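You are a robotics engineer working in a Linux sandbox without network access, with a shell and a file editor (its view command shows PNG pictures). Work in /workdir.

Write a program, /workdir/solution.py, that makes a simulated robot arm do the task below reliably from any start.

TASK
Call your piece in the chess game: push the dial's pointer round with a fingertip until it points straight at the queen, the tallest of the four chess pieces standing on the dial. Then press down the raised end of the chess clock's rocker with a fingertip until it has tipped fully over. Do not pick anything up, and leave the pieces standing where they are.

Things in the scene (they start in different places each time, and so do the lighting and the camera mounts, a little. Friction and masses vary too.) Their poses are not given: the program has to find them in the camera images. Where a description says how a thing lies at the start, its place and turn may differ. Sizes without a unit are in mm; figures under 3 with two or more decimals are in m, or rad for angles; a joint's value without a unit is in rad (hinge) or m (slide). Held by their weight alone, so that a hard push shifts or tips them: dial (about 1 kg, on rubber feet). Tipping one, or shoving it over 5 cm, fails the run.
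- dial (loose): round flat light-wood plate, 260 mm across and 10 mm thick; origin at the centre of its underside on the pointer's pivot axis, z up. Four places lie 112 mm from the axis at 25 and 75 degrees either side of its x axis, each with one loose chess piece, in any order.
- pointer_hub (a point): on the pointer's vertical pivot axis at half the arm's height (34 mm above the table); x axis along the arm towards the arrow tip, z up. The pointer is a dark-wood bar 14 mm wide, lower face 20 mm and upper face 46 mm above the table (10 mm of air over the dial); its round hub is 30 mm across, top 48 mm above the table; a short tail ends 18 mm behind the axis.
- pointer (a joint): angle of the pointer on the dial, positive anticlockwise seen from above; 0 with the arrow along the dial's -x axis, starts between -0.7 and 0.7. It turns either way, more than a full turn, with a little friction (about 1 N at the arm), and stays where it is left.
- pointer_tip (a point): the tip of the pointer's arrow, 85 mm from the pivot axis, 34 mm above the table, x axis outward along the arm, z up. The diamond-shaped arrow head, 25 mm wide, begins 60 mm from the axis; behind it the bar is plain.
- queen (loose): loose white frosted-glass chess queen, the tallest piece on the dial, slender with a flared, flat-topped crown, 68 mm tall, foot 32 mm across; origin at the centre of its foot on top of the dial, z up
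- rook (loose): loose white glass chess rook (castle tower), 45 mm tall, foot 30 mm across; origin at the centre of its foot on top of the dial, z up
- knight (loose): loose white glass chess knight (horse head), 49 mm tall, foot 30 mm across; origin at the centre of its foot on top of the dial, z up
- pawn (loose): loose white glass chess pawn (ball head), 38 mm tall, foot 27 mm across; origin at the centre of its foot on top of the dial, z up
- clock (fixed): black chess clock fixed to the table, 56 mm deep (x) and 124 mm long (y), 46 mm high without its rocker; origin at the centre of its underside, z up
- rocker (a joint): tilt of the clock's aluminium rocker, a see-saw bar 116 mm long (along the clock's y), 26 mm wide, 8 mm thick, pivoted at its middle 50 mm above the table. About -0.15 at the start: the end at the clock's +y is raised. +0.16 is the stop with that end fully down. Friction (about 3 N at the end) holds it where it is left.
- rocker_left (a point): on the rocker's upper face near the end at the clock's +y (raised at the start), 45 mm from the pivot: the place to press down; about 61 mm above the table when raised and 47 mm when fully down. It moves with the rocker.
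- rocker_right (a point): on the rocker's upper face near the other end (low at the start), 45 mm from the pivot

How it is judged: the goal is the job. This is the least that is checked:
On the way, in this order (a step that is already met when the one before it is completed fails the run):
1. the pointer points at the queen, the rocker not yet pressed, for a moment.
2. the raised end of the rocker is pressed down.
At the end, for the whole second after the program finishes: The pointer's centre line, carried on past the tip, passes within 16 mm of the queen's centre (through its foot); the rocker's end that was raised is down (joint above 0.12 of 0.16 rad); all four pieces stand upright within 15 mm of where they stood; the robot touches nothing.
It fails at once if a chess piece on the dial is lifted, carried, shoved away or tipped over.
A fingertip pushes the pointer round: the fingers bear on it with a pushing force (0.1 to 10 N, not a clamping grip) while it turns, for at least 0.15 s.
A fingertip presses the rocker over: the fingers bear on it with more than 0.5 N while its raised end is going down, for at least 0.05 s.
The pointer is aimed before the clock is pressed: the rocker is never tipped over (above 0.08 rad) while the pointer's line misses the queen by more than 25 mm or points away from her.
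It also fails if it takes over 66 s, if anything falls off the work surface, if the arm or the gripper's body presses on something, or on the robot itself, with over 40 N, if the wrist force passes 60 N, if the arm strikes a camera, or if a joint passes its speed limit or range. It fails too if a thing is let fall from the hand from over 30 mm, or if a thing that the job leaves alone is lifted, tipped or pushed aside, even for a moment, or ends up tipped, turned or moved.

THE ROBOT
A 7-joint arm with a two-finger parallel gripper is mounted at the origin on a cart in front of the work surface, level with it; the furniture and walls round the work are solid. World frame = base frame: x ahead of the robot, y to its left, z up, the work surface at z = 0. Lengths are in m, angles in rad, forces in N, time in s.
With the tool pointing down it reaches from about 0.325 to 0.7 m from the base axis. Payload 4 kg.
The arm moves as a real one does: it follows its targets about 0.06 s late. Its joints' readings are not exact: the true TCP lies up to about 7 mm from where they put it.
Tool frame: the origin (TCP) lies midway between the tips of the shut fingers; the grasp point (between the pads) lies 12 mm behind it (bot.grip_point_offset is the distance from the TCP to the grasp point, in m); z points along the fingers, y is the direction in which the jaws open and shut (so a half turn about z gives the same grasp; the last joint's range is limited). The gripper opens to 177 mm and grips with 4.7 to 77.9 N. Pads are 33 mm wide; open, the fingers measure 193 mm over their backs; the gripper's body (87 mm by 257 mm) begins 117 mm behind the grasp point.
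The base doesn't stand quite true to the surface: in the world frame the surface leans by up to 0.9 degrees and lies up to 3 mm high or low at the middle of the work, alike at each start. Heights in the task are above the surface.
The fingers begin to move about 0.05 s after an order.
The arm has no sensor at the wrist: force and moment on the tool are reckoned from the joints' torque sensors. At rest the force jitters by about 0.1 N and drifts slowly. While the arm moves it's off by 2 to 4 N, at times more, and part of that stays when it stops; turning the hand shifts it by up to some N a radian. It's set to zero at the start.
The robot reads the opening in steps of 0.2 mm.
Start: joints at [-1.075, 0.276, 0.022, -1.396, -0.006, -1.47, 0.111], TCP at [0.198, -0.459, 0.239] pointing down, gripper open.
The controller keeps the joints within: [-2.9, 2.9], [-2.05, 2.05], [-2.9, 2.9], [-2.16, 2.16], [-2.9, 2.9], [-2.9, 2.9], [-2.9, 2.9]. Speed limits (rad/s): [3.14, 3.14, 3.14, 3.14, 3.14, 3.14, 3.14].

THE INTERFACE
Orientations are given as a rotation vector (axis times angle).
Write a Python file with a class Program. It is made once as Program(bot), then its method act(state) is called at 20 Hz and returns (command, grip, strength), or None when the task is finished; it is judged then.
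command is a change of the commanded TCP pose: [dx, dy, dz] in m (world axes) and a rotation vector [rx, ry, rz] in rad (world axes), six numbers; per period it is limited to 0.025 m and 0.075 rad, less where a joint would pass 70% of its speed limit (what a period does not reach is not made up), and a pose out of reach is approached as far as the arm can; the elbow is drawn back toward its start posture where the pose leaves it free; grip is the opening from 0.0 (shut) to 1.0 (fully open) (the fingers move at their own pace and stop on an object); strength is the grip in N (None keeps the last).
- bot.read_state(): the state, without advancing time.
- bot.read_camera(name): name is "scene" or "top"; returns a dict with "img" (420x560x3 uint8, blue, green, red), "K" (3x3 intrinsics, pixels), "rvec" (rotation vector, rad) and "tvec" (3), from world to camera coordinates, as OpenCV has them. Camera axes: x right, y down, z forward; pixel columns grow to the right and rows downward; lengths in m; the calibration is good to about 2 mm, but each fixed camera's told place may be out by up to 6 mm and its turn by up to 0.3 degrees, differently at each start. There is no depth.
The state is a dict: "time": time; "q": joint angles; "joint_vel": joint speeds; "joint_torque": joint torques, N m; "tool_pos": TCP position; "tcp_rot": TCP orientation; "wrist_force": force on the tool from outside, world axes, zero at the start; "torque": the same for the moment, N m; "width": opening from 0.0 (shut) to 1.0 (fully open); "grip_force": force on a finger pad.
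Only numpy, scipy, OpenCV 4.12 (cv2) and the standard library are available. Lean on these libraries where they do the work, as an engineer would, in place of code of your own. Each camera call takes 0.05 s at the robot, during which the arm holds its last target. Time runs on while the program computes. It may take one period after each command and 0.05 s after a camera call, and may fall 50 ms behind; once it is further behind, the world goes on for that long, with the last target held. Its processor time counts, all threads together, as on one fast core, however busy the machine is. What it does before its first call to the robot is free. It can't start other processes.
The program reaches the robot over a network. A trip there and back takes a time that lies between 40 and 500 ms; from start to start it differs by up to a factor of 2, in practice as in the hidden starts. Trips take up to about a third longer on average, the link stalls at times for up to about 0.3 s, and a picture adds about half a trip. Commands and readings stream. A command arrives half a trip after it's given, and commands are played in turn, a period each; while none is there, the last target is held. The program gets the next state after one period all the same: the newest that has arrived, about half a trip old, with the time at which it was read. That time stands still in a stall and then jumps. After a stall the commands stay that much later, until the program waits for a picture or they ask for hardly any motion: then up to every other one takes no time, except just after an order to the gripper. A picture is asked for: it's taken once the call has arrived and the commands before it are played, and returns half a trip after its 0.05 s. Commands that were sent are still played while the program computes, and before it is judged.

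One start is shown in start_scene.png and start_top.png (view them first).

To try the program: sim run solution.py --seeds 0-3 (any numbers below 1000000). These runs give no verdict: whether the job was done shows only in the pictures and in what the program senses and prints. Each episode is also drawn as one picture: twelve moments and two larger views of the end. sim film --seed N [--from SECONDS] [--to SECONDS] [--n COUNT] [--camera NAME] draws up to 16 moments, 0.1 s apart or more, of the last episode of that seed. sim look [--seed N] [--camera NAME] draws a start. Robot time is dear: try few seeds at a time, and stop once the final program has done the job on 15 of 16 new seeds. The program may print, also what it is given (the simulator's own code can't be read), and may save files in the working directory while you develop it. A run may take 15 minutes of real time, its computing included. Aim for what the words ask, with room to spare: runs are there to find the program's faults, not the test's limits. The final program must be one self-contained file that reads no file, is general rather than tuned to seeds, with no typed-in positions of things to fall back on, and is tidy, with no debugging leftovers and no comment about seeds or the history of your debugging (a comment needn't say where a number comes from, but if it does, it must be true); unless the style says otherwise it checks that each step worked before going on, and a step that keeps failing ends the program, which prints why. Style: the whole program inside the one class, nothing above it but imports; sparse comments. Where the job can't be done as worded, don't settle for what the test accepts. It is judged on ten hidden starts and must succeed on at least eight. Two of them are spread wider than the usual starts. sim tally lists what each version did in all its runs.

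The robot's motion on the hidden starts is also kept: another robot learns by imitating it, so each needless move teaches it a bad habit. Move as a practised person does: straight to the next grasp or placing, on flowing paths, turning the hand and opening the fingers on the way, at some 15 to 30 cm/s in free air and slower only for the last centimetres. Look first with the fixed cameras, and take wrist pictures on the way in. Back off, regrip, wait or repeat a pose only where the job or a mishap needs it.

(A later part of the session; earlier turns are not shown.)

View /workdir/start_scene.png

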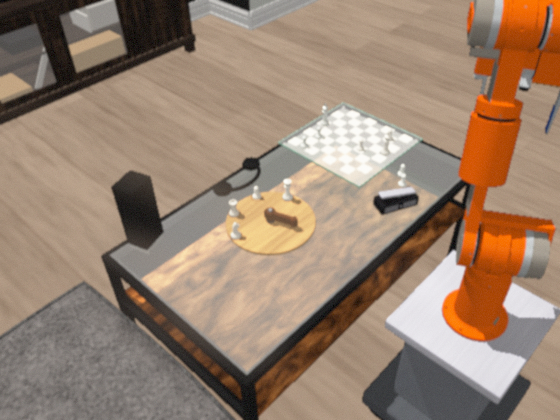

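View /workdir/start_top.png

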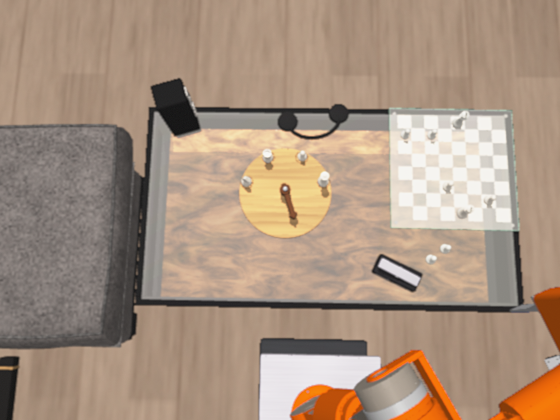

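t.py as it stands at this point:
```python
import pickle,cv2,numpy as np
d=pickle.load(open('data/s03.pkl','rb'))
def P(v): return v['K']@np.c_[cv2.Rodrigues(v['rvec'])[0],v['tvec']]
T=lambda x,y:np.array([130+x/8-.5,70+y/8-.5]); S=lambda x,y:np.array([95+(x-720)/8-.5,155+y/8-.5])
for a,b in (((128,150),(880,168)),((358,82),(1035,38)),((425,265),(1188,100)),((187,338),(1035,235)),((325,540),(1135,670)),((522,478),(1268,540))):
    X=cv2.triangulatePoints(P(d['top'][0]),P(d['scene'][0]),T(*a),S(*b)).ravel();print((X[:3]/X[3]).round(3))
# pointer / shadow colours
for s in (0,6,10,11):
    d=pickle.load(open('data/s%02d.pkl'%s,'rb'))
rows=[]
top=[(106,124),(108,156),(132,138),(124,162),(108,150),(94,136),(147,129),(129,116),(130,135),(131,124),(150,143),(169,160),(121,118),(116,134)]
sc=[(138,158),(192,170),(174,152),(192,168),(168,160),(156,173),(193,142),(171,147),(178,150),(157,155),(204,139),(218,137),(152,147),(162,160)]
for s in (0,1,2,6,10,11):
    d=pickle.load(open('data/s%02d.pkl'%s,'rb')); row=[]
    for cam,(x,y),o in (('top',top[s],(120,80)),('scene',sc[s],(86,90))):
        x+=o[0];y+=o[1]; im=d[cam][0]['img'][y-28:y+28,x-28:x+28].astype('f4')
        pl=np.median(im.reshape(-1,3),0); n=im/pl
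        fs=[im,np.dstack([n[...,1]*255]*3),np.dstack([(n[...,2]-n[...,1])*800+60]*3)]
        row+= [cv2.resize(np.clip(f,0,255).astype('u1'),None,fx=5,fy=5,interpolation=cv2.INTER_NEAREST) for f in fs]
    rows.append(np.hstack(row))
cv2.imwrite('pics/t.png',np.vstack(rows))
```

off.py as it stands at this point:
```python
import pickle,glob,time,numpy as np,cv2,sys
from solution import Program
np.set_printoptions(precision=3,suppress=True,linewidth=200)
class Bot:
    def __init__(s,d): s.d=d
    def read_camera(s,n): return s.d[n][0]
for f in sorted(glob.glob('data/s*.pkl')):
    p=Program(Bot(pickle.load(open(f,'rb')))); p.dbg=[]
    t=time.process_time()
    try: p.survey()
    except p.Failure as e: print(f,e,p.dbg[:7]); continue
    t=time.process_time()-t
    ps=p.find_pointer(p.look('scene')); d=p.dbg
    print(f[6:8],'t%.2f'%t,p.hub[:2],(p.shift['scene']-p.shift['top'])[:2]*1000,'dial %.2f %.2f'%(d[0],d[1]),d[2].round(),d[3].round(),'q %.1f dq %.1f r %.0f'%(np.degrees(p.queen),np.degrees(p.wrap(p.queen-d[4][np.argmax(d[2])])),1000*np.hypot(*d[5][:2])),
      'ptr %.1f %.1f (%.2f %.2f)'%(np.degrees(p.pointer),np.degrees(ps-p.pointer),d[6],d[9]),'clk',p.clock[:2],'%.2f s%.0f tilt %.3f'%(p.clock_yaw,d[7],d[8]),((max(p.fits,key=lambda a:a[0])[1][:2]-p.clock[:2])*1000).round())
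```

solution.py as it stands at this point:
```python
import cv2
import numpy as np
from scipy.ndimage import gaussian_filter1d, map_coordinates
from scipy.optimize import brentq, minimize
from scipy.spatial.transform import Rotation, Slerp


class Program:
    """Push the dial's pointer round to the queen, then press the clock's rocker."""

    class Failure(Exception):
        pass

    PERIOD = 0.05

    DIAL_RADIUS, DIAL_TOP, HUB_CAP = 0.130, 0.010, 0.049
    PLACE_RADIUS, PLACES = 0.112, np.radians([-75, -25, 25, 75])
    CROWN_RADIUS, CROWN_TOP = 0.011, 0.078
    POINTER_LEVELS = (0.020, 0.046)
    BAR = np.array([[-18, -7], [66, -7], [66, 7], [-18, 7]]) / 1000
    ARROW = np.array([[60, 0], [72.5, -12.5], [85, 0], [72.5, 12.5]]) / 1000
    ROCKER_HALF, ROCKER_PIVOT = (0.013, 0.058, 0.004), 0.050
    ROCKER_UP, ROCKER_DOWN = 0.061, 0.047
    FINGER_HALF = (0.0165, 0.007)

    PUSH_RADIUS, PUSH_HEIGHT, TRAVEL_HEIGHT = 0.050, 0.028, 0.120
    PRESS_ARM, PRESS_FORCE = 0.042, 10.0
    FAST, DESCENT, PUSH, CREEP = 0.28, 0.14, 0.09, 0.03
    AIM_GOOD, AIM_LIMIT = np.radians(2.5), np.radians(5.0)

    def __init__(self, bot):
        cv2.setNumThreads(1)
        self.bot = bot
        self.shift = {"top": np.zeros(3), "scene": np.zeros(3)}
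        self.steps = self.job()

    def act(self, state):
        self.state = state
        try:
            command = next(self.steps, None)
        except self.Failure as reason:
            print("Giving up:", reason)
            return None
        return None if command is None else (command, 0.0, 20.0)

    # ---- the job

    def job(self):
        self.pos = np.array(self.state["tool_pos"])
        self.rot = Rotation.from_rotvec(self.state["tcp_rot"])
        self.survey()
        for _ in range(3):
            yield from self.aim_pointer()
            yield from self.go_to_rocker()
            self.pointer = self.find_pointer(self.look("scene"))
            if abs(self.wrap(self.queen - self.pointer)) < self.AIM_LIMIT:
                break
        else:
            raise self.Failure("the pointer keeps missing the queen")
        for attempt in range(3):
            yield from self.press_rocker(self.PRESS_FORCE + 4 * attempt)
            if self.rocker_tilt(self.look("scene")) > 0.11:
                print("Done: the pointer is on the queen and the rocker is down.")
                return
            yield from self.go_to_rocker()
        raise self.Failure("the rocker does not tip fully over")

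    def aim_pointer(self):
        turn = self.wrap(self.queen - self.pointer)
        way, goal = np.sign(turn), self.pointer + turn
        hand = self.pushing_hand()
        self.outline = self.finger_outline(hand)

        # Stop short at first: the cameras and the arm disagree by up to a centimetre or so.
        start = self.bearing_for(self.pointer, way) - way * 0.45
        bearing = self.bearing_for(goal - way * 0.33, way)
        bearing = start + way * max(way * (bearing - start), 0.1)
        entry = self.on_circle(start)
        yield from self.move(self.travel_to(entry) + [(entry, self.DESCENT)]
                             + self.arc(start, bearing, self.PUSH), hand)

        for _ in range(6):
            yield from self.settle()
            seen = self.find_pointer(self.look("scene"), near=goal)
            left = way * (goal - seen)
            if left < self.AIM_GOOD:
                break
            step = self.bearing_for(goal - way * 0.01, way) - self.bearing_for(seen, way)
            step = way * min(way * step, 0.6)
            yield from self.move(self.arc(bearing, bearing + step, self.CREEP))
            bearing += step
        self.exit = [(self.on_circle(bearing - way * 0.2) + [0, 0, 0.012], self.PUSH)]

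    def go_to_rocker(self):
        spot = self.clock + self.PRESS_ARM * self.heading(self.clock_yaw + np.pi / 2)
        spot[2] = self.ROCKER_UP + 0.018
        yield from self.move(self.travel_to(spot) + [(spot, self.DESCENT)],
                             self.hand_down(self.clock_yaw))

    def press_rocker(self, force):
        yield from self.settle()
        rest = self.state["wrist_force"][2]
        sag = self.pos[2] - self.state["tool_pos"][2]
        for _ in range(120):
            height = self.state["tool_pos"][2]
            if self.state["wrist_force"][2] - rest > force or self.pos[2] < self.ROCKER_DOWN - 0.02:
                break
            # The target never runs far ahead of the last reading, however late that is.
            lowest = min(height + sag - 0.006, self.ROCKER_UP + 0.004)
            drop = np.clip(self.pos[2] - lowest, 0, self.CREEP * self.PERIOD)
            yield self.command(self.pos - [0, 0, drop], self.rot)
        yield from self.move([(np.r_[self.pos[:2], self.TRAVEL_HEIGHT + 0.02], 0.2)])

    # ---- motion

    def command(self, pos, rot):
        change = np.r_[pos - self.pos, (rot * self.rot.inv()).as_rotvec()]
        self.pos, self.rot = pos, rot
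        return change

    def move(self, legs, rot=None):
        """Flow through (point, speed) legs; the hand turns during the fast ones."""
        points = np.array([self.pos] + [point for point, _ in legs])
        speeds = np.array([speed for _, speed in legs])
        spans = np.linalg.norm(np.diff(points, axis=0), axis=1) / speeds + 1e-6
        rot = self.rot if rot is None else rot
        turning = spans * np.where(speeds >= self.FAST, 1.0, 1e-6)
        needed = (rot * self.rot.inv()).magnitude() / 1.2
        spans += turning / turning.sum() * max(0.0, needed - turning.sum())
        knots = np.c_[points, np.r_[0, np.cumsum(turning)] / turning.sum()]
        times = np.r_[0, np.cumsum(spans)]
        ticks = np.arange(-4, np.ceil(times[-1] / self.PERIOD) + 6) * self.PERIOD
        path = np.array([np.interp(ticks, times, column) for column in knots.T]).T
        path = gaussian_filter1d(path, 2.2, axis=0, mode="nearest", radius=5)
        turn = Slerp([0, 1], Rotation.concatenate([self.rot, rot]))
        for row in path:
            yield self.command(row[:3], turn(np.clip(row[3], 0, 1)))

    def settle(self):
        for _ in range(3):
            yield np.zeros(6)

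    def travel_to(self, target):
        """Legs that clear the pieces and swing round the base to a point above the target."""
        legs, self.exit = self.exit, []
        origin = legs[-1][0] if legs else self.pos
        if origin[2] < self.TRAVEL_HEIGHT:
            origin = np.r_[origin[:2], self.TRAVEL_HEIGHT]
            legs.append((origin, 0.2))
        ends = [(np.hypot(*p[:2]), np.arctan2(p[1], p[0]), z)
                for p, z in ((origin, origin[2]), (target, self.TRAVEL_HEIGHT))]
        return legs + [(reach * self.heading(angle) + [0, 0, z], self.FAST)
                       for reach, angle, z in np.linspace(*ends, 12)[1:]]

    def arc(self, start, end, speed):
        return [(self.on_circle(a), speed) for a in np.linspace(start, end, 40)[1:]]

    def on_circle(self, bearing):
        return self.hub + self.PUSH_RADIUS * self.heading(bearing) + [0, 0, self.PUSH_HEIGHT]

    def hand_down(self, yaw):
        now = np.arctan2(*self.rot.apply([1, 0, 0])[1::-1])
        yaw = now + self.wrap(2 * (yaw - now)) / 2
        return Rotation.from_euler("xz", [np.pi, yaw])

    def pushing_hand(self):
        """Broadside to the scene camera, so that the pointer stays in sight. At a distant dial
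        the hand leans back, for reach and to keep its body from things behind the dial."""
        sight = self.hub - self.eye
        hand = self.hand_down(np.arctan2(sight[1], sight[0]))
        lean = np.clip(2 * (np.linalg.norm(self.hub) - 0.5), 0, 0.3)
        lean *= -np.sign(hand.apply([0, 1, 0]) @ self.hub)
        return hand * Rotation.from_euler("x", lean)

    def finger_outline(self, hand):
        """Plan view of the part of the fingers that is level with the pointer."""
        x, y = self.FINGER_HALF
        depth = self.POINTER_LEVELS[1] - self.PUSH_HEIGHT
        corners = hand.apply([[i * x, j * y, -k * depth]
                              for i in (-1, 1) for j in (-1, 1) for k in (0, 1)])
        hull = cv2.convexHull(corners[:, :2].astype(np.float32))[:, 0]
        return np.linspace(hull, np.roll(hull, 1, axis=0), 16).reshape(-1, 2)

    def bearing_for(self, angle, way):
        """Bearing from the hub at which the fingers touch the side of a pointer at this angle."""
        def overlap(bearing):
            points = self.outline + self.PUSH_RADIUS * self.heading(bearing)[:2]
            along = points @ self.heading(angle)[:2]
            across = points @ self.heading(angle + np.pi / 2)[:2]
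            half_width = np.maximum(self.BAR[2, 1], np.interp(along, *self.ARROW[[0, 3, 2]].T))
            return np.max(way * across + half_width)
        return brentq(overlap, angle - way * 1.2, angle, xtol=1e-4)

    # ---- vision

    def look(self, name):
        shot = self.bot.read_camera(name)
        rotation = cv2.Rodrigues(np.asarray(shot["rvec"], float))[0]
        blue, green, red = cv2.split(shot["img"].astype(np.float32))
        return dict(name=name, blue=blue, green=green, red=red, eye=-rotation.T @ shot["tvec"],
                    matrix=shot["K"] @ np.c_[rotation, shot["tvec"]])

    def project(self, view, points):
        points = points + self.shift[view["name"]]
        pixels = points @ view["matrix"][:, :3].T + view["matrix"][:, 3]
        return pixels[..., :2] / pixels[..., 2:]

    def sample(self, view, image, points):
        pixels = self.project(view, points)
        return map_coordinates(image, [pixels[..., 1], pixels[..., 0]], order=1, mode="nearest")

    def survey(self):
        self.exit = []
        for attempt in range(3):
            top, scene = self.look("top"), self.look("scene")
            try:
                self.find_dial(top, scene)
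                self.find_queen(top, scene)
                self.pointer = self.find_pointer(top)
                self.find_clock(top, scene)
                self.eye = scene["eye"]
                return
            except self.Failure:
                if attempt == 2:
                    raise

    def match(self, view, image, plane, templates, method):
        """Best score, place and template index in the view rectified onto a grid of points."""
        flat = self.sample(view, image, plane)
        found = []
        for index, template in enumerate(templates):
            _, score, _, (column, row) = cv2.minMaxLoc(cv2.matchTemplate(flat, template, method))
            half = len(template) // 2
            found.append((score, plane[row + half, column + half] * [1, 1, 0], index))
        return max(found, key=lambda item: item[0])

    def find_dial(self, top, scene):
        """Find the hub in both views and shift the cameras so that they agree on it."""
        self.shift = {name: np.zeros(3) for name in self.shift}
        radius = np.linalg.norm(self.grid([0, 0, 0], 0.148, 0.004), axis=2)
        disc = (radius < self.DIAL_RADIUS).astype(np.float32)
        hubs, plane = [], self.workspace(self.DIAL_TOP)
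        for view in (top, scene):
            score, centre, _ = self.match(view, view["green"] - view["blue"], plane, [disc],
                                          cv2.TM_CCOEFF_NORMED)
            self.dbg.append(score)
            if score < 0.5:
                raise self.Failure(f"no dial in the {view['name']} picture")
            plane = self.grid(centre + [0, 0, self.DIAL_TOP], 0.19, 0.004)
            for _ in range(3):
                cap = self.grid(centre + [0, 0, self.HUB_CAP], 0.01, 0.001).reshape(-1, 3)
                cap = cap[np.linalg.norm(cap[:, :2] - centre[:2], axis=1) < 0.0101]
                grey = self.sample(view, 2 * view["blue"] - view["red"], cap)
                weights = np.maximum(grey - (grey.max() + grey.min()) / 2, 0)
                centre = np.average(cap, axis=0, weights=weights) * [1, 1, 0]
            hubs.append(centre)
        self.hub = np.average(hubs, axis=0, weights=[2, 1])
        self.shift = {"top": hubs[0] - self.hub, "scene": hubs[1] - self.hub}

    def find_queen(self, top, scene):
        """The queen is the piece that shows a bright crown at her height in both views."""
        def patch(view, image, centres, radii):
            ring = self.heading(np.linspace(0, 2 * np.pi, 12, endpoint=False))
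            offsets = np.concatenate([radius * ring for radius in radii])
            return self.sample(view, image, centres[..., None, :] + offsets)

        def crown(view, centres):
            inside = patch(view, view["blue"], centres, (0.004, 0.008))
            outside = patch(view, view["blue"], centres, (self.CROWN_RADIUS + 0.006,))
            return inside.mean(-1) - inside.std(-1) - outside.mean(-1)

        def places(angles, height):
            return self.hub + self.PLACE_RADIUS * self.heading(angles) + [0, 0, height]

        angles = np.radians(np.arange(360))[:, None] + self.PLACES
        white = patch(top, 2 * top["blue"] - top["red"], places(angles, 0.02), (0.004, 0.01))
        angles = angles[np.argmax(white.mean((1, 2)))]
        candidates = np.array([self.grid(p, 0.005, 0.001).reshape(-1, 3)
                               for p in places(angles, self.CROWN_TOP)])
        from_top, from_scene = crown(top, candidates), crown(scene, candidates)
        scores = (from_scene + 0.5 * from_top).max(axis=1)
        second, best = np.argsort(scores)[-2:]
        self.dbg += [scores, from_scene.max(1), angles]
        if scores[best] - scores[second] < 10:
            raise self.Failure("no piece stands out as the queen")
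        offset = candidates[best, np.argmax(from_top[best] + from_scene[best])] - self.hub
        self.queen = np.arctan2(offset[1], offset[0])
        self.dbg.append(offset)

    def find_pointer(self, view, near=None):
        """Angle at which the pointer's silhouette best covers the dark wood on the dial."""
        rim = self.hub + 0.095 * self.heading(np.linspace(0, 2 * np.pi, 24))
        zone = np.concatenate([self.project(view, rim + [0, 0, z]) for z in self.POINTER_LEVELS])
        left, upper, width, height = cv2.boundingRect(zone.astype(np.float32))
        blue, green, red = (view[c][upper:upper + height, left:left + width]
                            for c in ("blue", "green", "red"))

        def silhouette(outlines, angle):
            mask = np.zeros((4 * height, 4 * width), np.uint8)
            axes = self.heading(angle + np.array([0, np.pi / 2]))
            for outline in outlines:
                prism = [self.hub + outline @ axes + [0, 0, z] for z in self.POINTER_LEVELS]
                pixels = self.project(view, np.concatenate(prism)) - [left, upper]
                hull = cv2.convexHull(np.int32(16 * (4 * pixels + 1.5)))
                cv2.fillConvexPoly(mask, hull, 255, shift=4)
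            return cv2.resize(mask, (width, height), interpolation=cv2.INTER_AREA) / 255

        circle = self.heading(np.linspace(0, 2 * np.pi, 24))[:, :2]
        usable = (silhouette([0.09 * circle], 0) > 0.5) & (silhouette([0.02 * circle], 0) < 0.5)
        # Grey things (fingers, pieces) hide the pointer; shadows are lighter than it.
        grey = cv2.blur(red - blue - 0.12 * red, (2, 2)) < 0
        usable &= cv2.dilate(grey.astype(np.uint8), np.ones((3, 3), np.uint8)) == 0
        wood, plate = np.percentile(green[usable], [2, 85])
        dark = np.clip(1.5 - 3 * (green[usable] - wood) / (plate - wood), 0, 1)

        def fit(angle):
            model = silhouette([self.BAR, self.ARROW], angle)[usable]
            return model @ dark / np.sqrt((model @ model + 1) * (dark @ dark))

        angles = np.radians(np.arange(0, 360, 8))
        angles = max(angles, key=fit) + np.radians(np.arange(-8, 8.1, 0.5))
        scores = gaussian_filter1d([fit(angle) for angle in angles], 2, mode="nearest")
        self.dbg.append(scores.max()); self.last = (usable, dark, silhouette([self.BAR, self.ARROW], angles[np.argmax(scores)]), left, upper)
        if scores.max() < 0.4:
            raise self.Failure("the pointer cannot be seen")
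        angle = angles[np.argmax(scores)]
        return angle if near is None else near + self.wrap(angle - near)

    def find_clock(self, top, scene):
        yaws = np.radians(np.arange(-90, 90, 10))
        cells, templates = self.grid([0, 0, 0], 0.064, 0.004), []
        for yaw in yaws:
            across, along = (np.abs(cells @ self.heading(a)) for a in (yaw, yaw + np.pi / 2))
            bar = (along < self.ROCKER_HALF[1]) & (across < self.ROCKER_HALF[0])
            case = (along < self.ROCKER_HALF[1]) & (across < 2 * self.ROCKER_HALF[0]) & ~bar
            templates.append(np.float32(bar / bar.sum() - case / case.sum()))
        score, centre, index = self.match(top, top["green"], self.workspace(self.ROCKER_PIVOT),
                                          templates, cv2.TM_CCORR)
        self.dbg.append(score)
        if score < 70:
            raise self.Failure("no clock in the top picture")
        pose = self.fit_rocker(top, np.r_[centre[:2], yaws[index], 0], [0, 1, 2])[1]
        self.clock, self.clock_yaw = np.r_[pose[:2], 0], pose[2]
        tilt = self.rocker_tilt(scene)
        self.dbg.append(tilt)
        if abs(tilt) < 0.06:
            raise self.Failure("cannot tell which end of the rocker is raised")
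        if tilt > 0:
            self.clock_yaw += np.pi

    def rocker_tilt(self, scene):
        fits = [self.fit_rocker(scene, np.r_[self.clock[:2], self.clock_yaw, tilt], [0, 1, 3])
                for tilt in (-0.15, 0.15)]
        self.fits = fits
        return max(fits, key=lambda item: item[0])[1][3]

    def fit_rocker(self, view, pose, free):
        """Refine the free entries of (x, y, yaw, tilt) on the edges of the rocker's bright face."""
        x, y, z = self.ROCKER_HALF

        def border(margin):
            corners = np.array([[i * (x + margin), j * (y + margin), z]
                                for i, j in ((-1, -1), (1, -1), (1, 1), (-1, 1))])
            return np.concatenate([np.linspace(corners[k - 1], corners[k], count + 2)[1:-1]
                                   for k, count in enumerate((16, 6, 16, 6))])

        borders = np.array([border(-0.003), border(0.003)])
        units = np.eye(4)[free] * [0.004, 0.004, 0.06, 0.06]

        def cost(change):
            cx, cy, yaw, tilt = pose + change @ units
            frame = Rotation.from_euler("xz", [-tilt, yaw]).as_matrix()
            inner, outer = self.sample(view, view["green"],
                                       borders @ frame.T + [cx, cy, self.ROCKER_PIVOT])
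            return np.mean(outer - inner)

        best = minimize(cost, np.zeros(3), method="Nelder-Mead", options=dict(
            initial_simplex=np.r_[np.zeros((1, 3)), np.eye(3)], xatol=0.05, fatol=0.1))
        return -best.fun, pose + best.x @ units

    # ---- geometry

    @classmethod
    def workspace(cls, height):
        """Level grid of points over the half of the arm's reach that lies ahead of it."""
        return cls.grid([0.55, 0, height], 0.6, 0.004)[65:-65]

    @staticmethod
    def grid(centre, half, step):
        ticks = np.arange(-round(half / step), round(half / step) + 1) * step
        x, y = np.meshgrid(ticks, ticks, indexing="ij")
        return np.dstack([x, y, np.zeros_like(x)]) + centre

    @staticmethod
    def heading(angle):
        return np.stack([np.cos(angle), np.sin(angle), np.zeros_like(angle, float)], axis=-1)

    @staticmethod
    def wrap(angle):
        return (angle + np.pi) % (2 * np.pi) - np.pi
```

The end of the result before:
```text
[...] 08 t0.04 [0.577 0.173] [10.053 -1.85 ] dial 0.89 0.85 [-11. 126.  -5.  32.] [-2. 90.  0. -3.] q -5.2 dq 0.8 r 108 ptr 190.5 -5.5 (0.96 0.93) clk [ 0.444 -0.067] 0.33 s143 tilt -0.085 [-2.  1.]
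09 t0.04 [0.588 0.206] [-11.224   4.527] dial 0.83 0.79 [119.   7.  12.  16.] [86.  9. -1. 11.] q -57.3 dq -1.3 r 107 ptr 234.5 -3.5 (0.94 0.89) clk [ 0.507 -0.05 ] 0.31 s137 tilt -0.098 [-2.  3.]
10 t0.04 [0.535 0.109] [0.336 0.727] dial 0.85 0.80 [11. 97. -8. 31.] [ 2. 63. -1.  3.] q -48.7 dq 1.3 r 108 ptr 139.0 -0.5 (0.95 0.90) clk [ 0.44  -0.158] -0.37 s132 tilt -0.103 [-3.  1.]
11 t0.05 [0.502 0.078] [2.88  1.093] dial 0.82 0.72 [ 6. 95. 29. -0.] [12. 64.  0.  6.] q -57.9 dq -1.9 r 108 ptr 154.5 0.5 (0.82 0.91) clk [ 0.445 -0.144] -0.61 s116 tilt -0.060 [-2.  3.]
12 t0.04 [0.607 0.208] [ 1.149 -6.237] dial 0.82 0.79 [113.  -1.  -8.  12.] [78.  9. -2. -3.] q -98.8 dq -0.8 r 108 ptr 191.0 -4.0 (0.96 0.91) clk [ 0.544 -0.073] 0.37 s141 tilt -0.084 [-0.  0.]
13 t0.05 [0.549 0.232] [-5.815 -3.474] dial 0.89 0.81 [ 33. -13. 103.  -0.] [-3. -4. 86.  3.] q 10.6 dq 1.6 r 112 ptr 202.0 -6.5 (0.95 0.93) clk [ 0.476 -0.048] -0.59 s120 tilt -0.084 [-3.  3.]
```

```bash
cd /workdir; cat > ov.py <<'E'
import pickle,glob,time,numpy as np,cv2,sys
from solution import Program
from scipy.spatial.transform import Rotation
class Bot:
    def __init__(s,d): s.d=d
    def read_camera(s,n): return s.d[n][0]
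def crop(p,v,img,c,lines,h=32,z=6):
    u=p.project(v,c).astype(int)-h
    im=cv2.resize(img[u[1]:u[1]+2*h,u[0]:u[0]+2*h],None,fx=z,fy=z,interpolation=cv2.INTER_CUBIC)
    for l,col in lines: cv2.polylines(im,[np.int32(((p.project(v,l)-u+.5)*z-.5)*16)],True,col,1,cv2.LINE_AA,4)
    return im
def plines(p,a):
    ax=p.heading(a+np.array([0,np.pi/2]))
    return [(p.hub+o@ax+[0,0,z],c) for o in (p.BAR,p.ARROW) for z,c in ((.02,(255,255,0)),(.046,(0,255,0)))]
if __name__=='__main__':
  rows=[]
  for s in (1,4,7,13):
    d=pickle.load(open('data/s%02d.pkl'%s,'rb'));p=Program(Bot(d)); p.dbg=[];p.survey();row=[]
    for n in ('top','scene'):
        v=p.look(n);row.append(crop(p,v,d[n][0]['img'],p.hub+[-.03,0,.03],plines(p,p.find_pointer(v)),24,8))
    for n in ('top','scene'):
        v=p.look(n);cx,cy,yaw,t=max(p.fits,key=lambda a:a[0])[1] if n=='scene' else (*p.clock[:2],p.clock_yaw,-.15)
        l=Rotation.from_euler('xz',[-t,yaw]).apply([[i*.013,j*.058,.004] for i,j in ((-1,-1),(1,-1),(1,1),(-1,1))])+[cx,cy,.05]
        row.append(crop(p,v,d[n][0]['img'],p.clock+[0,0,.05],[(l,(0,0,255))],24,8))
    rows.append(np.hstack(row))
  cv2.imwrite('pics/t.png',np.vstack(rows))
E
python3 ov.py
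```

View /workdir/pics/t.png

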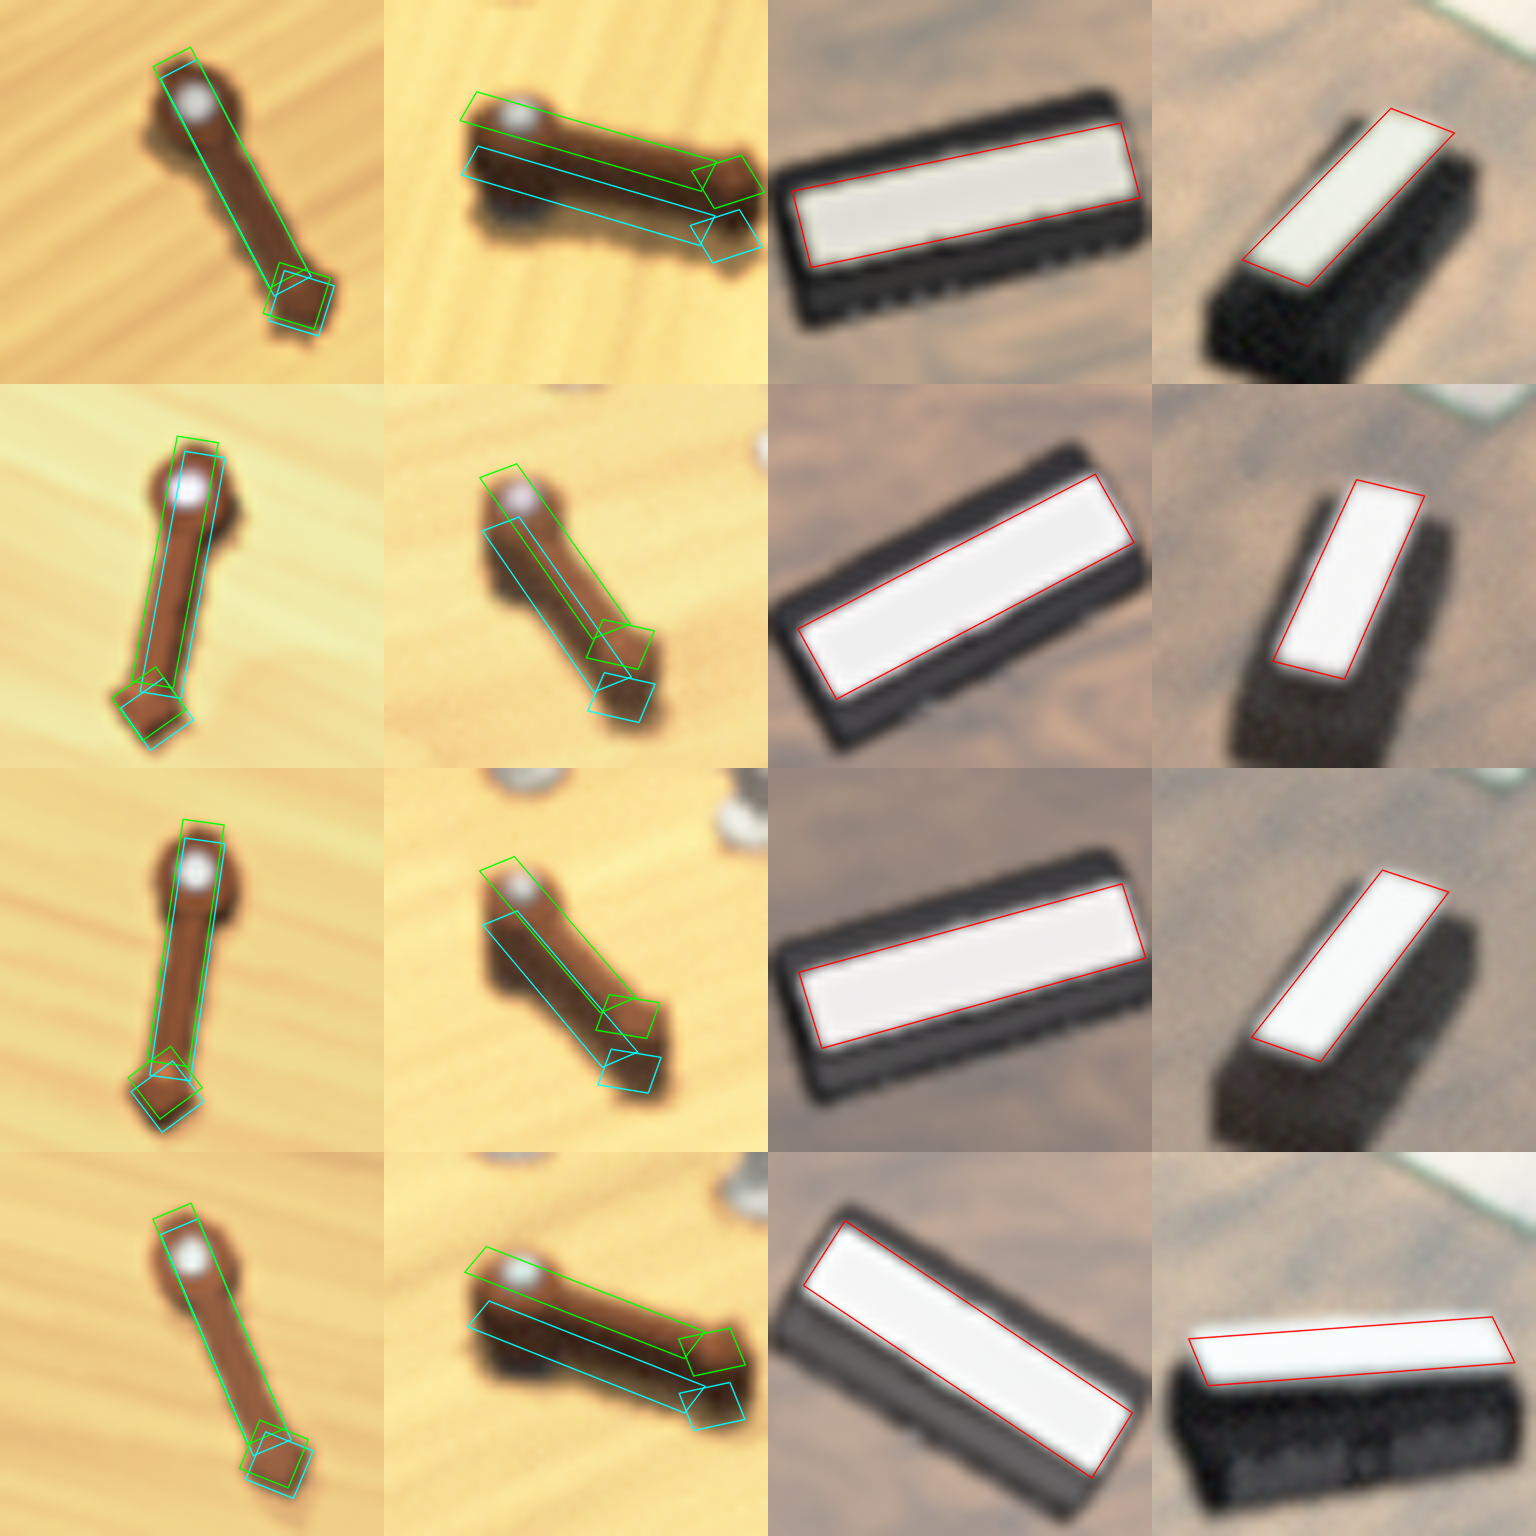

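```bash
cd /workdir; cat > t.py <<'E'
from ov import *
from scipy.optimize import least_squares
np.set_printoptions(precision=1,suppress=True,linewidth=200)
for f in sorted(glob.glob('data/s*.pkl')):
    d=pickle.load(open(f,'rb'));p=Program(Bot(d)); p.dbg=[];p.survey(); o=[]
    for n in ('top','scene'):
        v=p.look(n); a=np.radians(np.arange(0,360,3)); r=np.arange(.115,.145,.0005)
        pts=p.hub+[0,0,.01]+p.heading(a)[:,None]*r[None,:,None]
        y=p.sample(v,v['green']-v['blue'],pts); g=-cv2.GaussianBlur(np.gradient(y,axis=1),(13,1),3)
        e=pts[np.arange(len(a)),g.argmax(1)][:,:2]
        s=least_squares(lambda x:np.linalg.norm(e-x[:2],axis=1)-x[2],np.r_[p.hub[:2],.13],loss='cauchy',f_scale=.001).x
        off=p.hub[:2]-s[:2]; u=p.hub-v['eye']; h=np.linalg.norm(u[:2]); 
        o+=[off@u[:2]/h*1000,(off[0]*u[1]-off[1]*u[0])/h*1000,s[2]*1000,49+off@u[:2]/h*1000*(-u[2]/h)]
    print(np.array(o))
E
python3 t.py
```

```text
[  1.4  -0.2 128.8  54.8   4.3  -0.1 128.8  53.4]
[  1.    0.3 128.8  55.3   3.1   0.  129.2  52.5]
[  1.1   0.  129.4  54.5   4.    0.2 129.2  53.1]
[  0.9  -0.4 129.4  54.8   3.6  -0.6 130.7  52.9]
[  1.2  -0.4 128.9  54.9   4.   -0.3 130.   53.3]
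[  1.3  -0.1 129.1  54.1   3.6  -0.4 130.   52.8]
[  1.2  -0.8 129.6  54.5   4.5   0.2 131.1  53.4]
[  1.4  -0.4 129.5  55.    4.7   0.  129.4  53.5]
[  1.5  -0.4 129.7  55.6   4.3  -0.4 131.3  53.3]
[  1.4  -0.3 129.   54.8   3.9   0.2 129.9  52.8]
[  0.7   0.  128.9  52.8   4.3  -0.1 130.   53. ]
[  1.1  -0.5 128.9  55.2   4.8   0.5 130.1  53.6]
[  1.2  -0.6 128.8  53.8   4.3  -0.2 129.9  53.4]
[  1.   -0.2 129.2  53.8   4.2  -0.2 130.2  53.4]
```

```bash
cd /workdir; sed -i 's/0.130, 0.010, 0.049/0.130, 0.010, 0.053/; s/np.radians(np.arange(360))\[:, None\]/np.radians(np.arange(0, 360, 0.5))[:, None]/' solution.py
python3 - <<'E'
s=open('solution.py').read()
s=s.replace("border(-0.003), border(0.003)","border(-0.002), border(0.004)")
s=s.replace("""            self.clock_yaw += np.pi
""","""            self.clock_yaw += np.pi
        pose = self.fit_rocker(top, np.r_[pose[:2], self.clock_yaw, -0.15], [0, 1, 2])[1]
        self.clock, self.clock_yaw = np.r_[pose[:2], 0], pose[2]
        self.dbg[-1]=self.rocker_tilt(scene)
""")
open('solution.py','w').write(s)
E
python3 off.py
cat > t.py <<'E'
from ov import *
ims=[]
for s in range(12):
    d=pickle.load(open('data/s%02d.pkl'%s,'rb'));p=Program(Bot(d)); p.dbg=[];p.survey()
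    c=p.heading(np.linspace(0,6.28,20)); L=[]
    for i,a in enumerate(p.dbg[4]):
        L.append((p.hub+.112*p.heading(a)+.016*c+[0,0,.012],(255,0,0)))
        if i==np.argmax(p.dbg[2]): L.append((p.hub+.112*p.heading(a)+.012*c+[0,0,.078],(0,160,0)))
    L.append((p.hub+p.dbg[5]+.012*c,(0,0,255)))
    for n in ('top','scene'): ims.append(crop(p,p.look(n),d[n][0]['img'],p.hub+.112*p.heading(p.queen)+[0,0,.04],L,16,9))
cv2.imwrite('pics/t.png',np.vstack([np.hstack(ims[i:i+6]) for i in range(0,24,6)]))
E
python3 t.py
```

View /workdir/pics/t.png

```text
00 t0.06 [0.596 0.266] [-16.802   4.541] dial 0.83 0.83 [ 28. 116.  -3.   5.] [-3. 77. -4. -0.] q -58.7 dq -2.7 r 111 ptr 163.5 -2.5 (0.94 0.91) clk [ 0.508 -0.094] -0.08 s130 tilt -0.136 [1. 2.]
01 t0.05 [0.481 0.24 ] [2.28  1.816] dial 0.84 0.75 [  2.  28.  -6. 137.] [-1. -3. -3. 96.] q 106.6 dq 1.6 r 112 ptr 207.0 -1.5 (0.95 0.94) clk [ 0.478 -0.03 ] 0.23 s136 tilt -0.135 [-0.  1.]
02 t0.06 [0.545 0.186] [-14.214  14.5  ] dial 0.85 0.82 [ 12.  21. 117.   5.] [17. -1. 80.  6.] q -1.6 dq -0.6 r 108 ptr 187.0 -2.0 (0.75 0.88) clk [ 0.554 -0.052] 0.00 s136 tilt -0.125 [-0.  3.]
03 t0.05 [0.476 0.205] [2.203 7.596] dial 0.87 0.82 [ 30. 116.  -5.  25.] [ 24.  80.  -1. -12.] q -18.9 dq 0.6 r 109 ptr 170.5 -2.5 (0.95 0.95) clk [ 0.533 -0.011] 0.22 s119 tilt -0.108 [-1. -1.]
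04 t0.06 [0.543 0.239] [2.498 4.145] dial 0.86 0.83 [ 14.  -8. 136.  25.] [ -1.  -3.  98. -11.] q -3.6 dq -0.1 r 110 ptr 166.0 -2.0 (0.96 0.94) clk [ 0.444 -0.041] 0.43 s139 tilt -0.107 [ 3. -4.]
05 t0.06 [0.566 0.287] [3.328 6.322] dial 0.87 0.84 [134.  -7.  20.  -5.] [94.  0. -4.  3.] q -90.0 dq -2.0 r 110 ptr 195.5 -2.5 (0.93 0.94) clk [ 0.398 -0.145] -0.19 s134 tilt -0.104 [ 4. -8.]
06 t0.05 [0.566 0.133] [5.305 5.183] dial 0.84 0.79 [ 26.  -8. 131.   5.] [ 3. -1. 97. 15.] q 16.8 dq 0.3 r 110 ptr 148.0 -2.0 (0.95 0.92) clk [ 0.57  -0.093] -0.07 s112 tilt -0.127 [-0. -0.]
07 t0.05 [0.597 0.165] [-13.138   6.331] dial 0.88 0.86 [ -0.  41. -15. 145.] [-2.  8. -5. 99.] q 58.3 dq 1.8 r 112 ptr 171.0 -4.0 (0.95 0.96) clk [ 0.442 -0.029] 0.28 s130 tilt -0.114 [1. 2.]
08 t0.05 [0.576 0.174] [7.832 1.157] dial 0.89 0.85 [-11. 145.  -6.  28.] [-3. 96. -1. -7.] q -5.7 dq -0.2 r 109 ptr 190.5 -3.0 (0.96 0.96) clk [ 0.443 -0.066] 0.34 s144 tilt -0.104 [ 1. -3.]
09 t0.05 [0.586 0.207] [-13.395   7.62 ] dial 0.83 0.79 [138.   4.   8.  16.] [93.  8. -3. 11.] q -56.5 dq -0.0 r 108 ptr 235.5 -1.0 (0.95 0.91) clk [ 0.507 -0.048] 0.33 s140 tilt -0.120 [ 0. -0.]
10 t0.05 [0.533 0.11 ] [-1.922  3.881] dial 0.85 0.80 [  8. 116.  -8.  29.] [ 1. 75. -1. -0.] q -48.6 dq 1.4 r 109 ptr 138.5 0.0 (0.96 0.94) clk [ 0.439 -0.157] -0.33 s135 tilt -0.130 [-1. -2.]
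11 t0.05 [0.501 0.079] [0.765 4.205] dial 0.82 0.72 [  7. 104.  25.  -1.] [12. 67. -2.  4.] q -57.4 dq -1.4 r 109 ptr 154.5 2.5 (0.82 0.90) clk [ 0.445 -0.142] -0.56 s115 tilt -0.095 [ 0. -1.]
12 t0.05 [0.606 0.209] [-0.986 -3.205] dial 0.82 0.79 [130.  -1.  -9.  14.] [82.  9. -2. -5.] q -97.7 dq 0.3 r 109 ptr 191.0 -2.0 (0.96 0.94) clk [ 0.544 -0.071] 0.39 s139 tilt -0.108 [ 2. -3.]
13 t0.05 [0.548 0.232] [-8.001 -0.4  ] dial 0.89 0.81 [ 28. -13. 124.   2.] [-6. -3. 88.  0.] q 10.0 dq 0.5 r 112 ptr 202.0 -4.0 (0.95 0.96) clk [ 0.476 -0.047] -0.56 s121 tilt -0.121 [-0. -1.]
```

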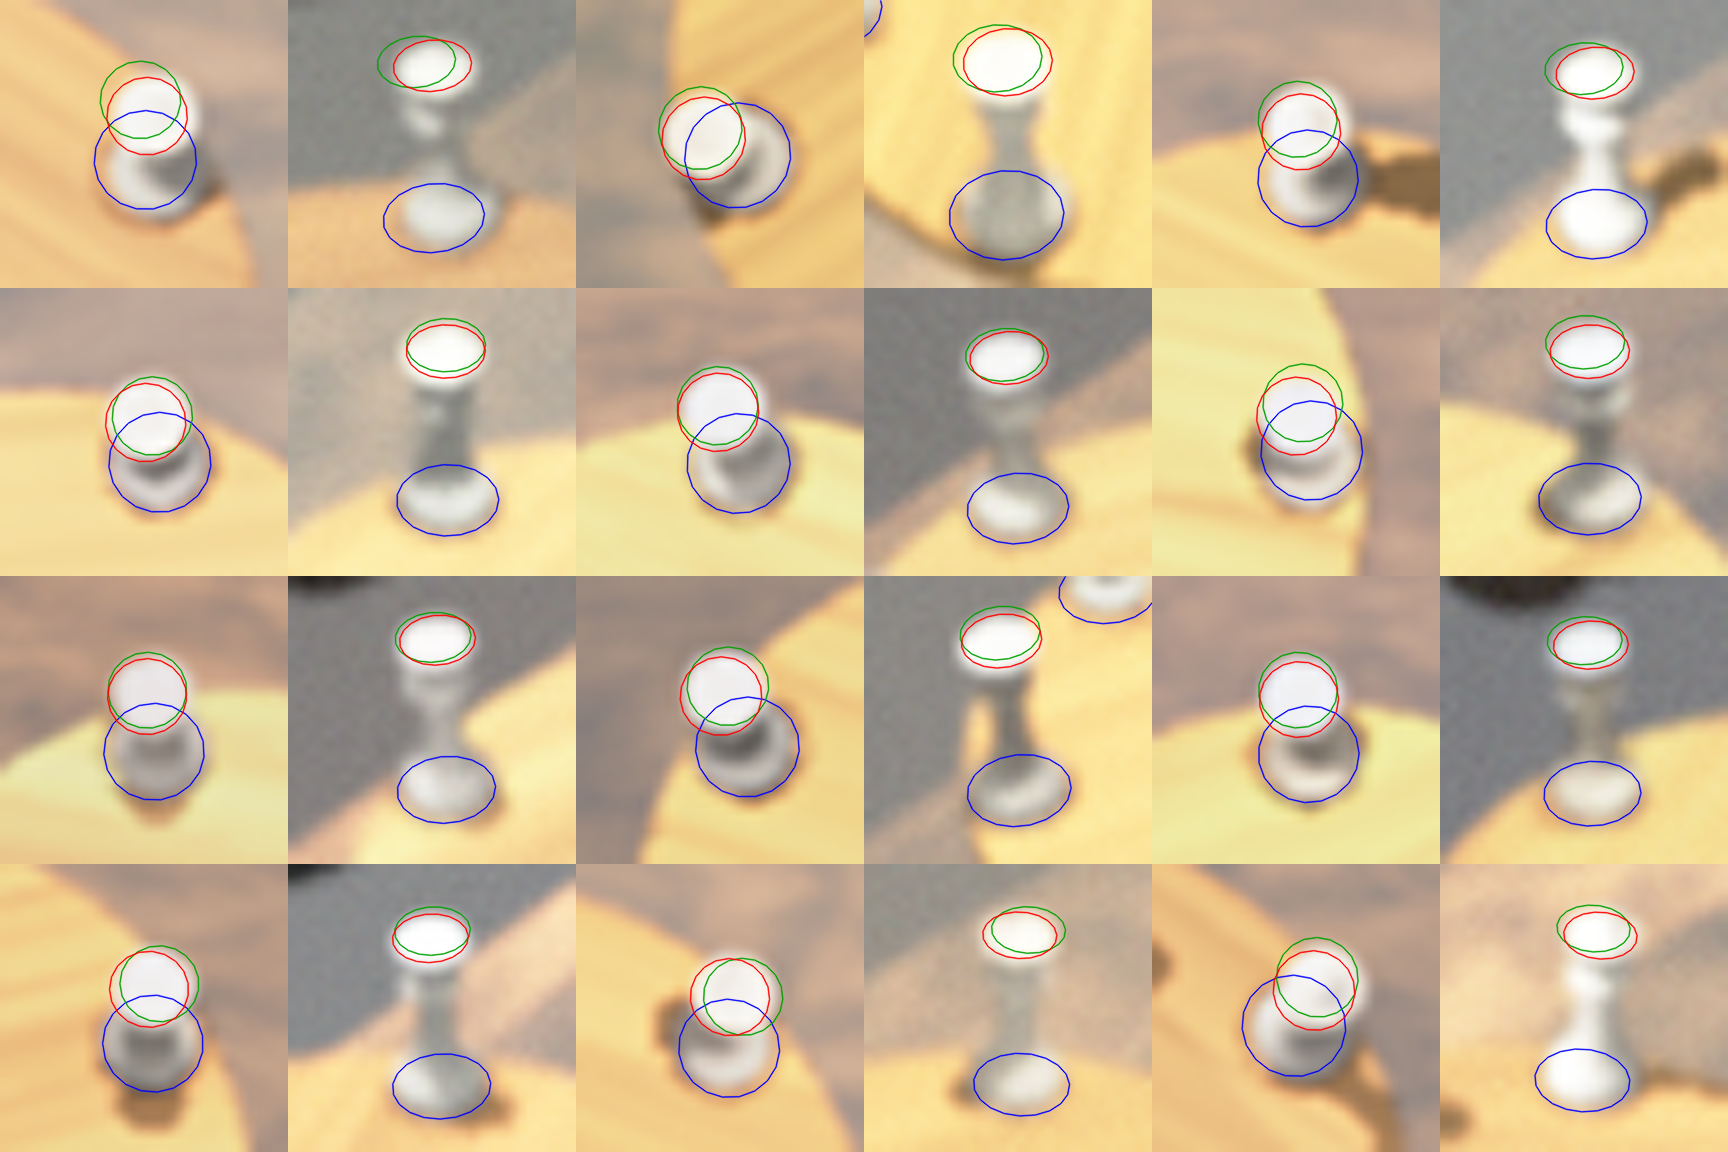

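```bash
cd /workdir; mkdir -p logs; cat > wrap.txt <<'E'


import pickle, os
_Base = Program
class Program(_Base):
    def __init__(self, bot):
        self.dbg = []; self.shots = []; self.log = []; outer = self
        class B:
            def read_camera(s, n):
                r = bot.read_camera(n); outer.shots.append((n, r, len(outer.log), bot.read_state())); return r
        self.real = bot
        super().__init__(B())
    def find_pointer(self, view, *a, **k):
        r = super().find_pointer(view, *a, **k)
        print('t=%.1f %s pointer %.1f queen %.1f' % (self.state['time'], view['name'], np.degrees(self.wrap(r)), np.degrees(self.queen)))
        return r
    def rocker_tilt(self, v):
        r = super().rocker_tilt(v); print('tilt %.3f' % r); return r
    def act(self, st):
        r = super().act(st)
        self.log.append((st, self.pos.copy()))
        if r is None:
            fin = {n: self.real.read_camera(n) for n in ('top', 'scene')}
            name = 'logs/%d.pkl' % int(self.shots[0][1]['tvec'][0] * 1e6)
            pickle.dump(dict(shots=self.shots, log=self.log, fin=fin), open('/workdir/' + name, 'wb')); print(name, self.hub.round(3))
        return r
E
cat solution.py wrap.txt > dev.py; sim run dev.py --seeds 0-1
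```

```text
seed 0: ran (16.72 s, 0.05 s of it while the program computed)
  peaks (forces smoothed over 0.04 s; joint_speed as a share of its limit): {'wrist_N': 34.9, 'joint_speed': 0.27}
  printed:
    t=0.0 top pointer 163.5 queen -58.7
    tilt -0.120
    tilt -0.136
    t=6.8 scene pointer -85.5 queen -58.7
    t=8.7 scene pointer -61.0 queen -58.7
    t=11.4 scene pointer -63.0 queen -58.7
    tilt 0.311
    Done: the pointer is on the queen and the rocker is down.
    logs/124147.pkl [0.596 0.266 0.   ]
seed 1: ran (16.65 s, 0.06 s of it while the program computed)
  peaks (forces smoothed over 0.04 s; joint_speed as a share of its limit): {'wrist_N': 39.48, 'joint_speed': 0.52}
  printed:
    t=0.0 top pointer -153.0 queen 106.6
    tilt -0.122
    tilt -0.135
    t=5.8 scene pointer 134.5 queen 106.6
    t=7.4 scene pointer 111.0 queen 106.6
    t=8.5 scene pointer 107.0 queen 106.6
    t=11.2 scene pointer 107.0 queen 106.6
    tilt 0.168
    Done: the pointer is on the queen and the rocker is down.
    logs/118114.pkl [0.481 0.24  0.   ]
seed 0 drawn, picture: /workdir/pics/film_28_0.png
seed 1 drawn, picture: /workdir/pics/film_28_1.png
2 run
```

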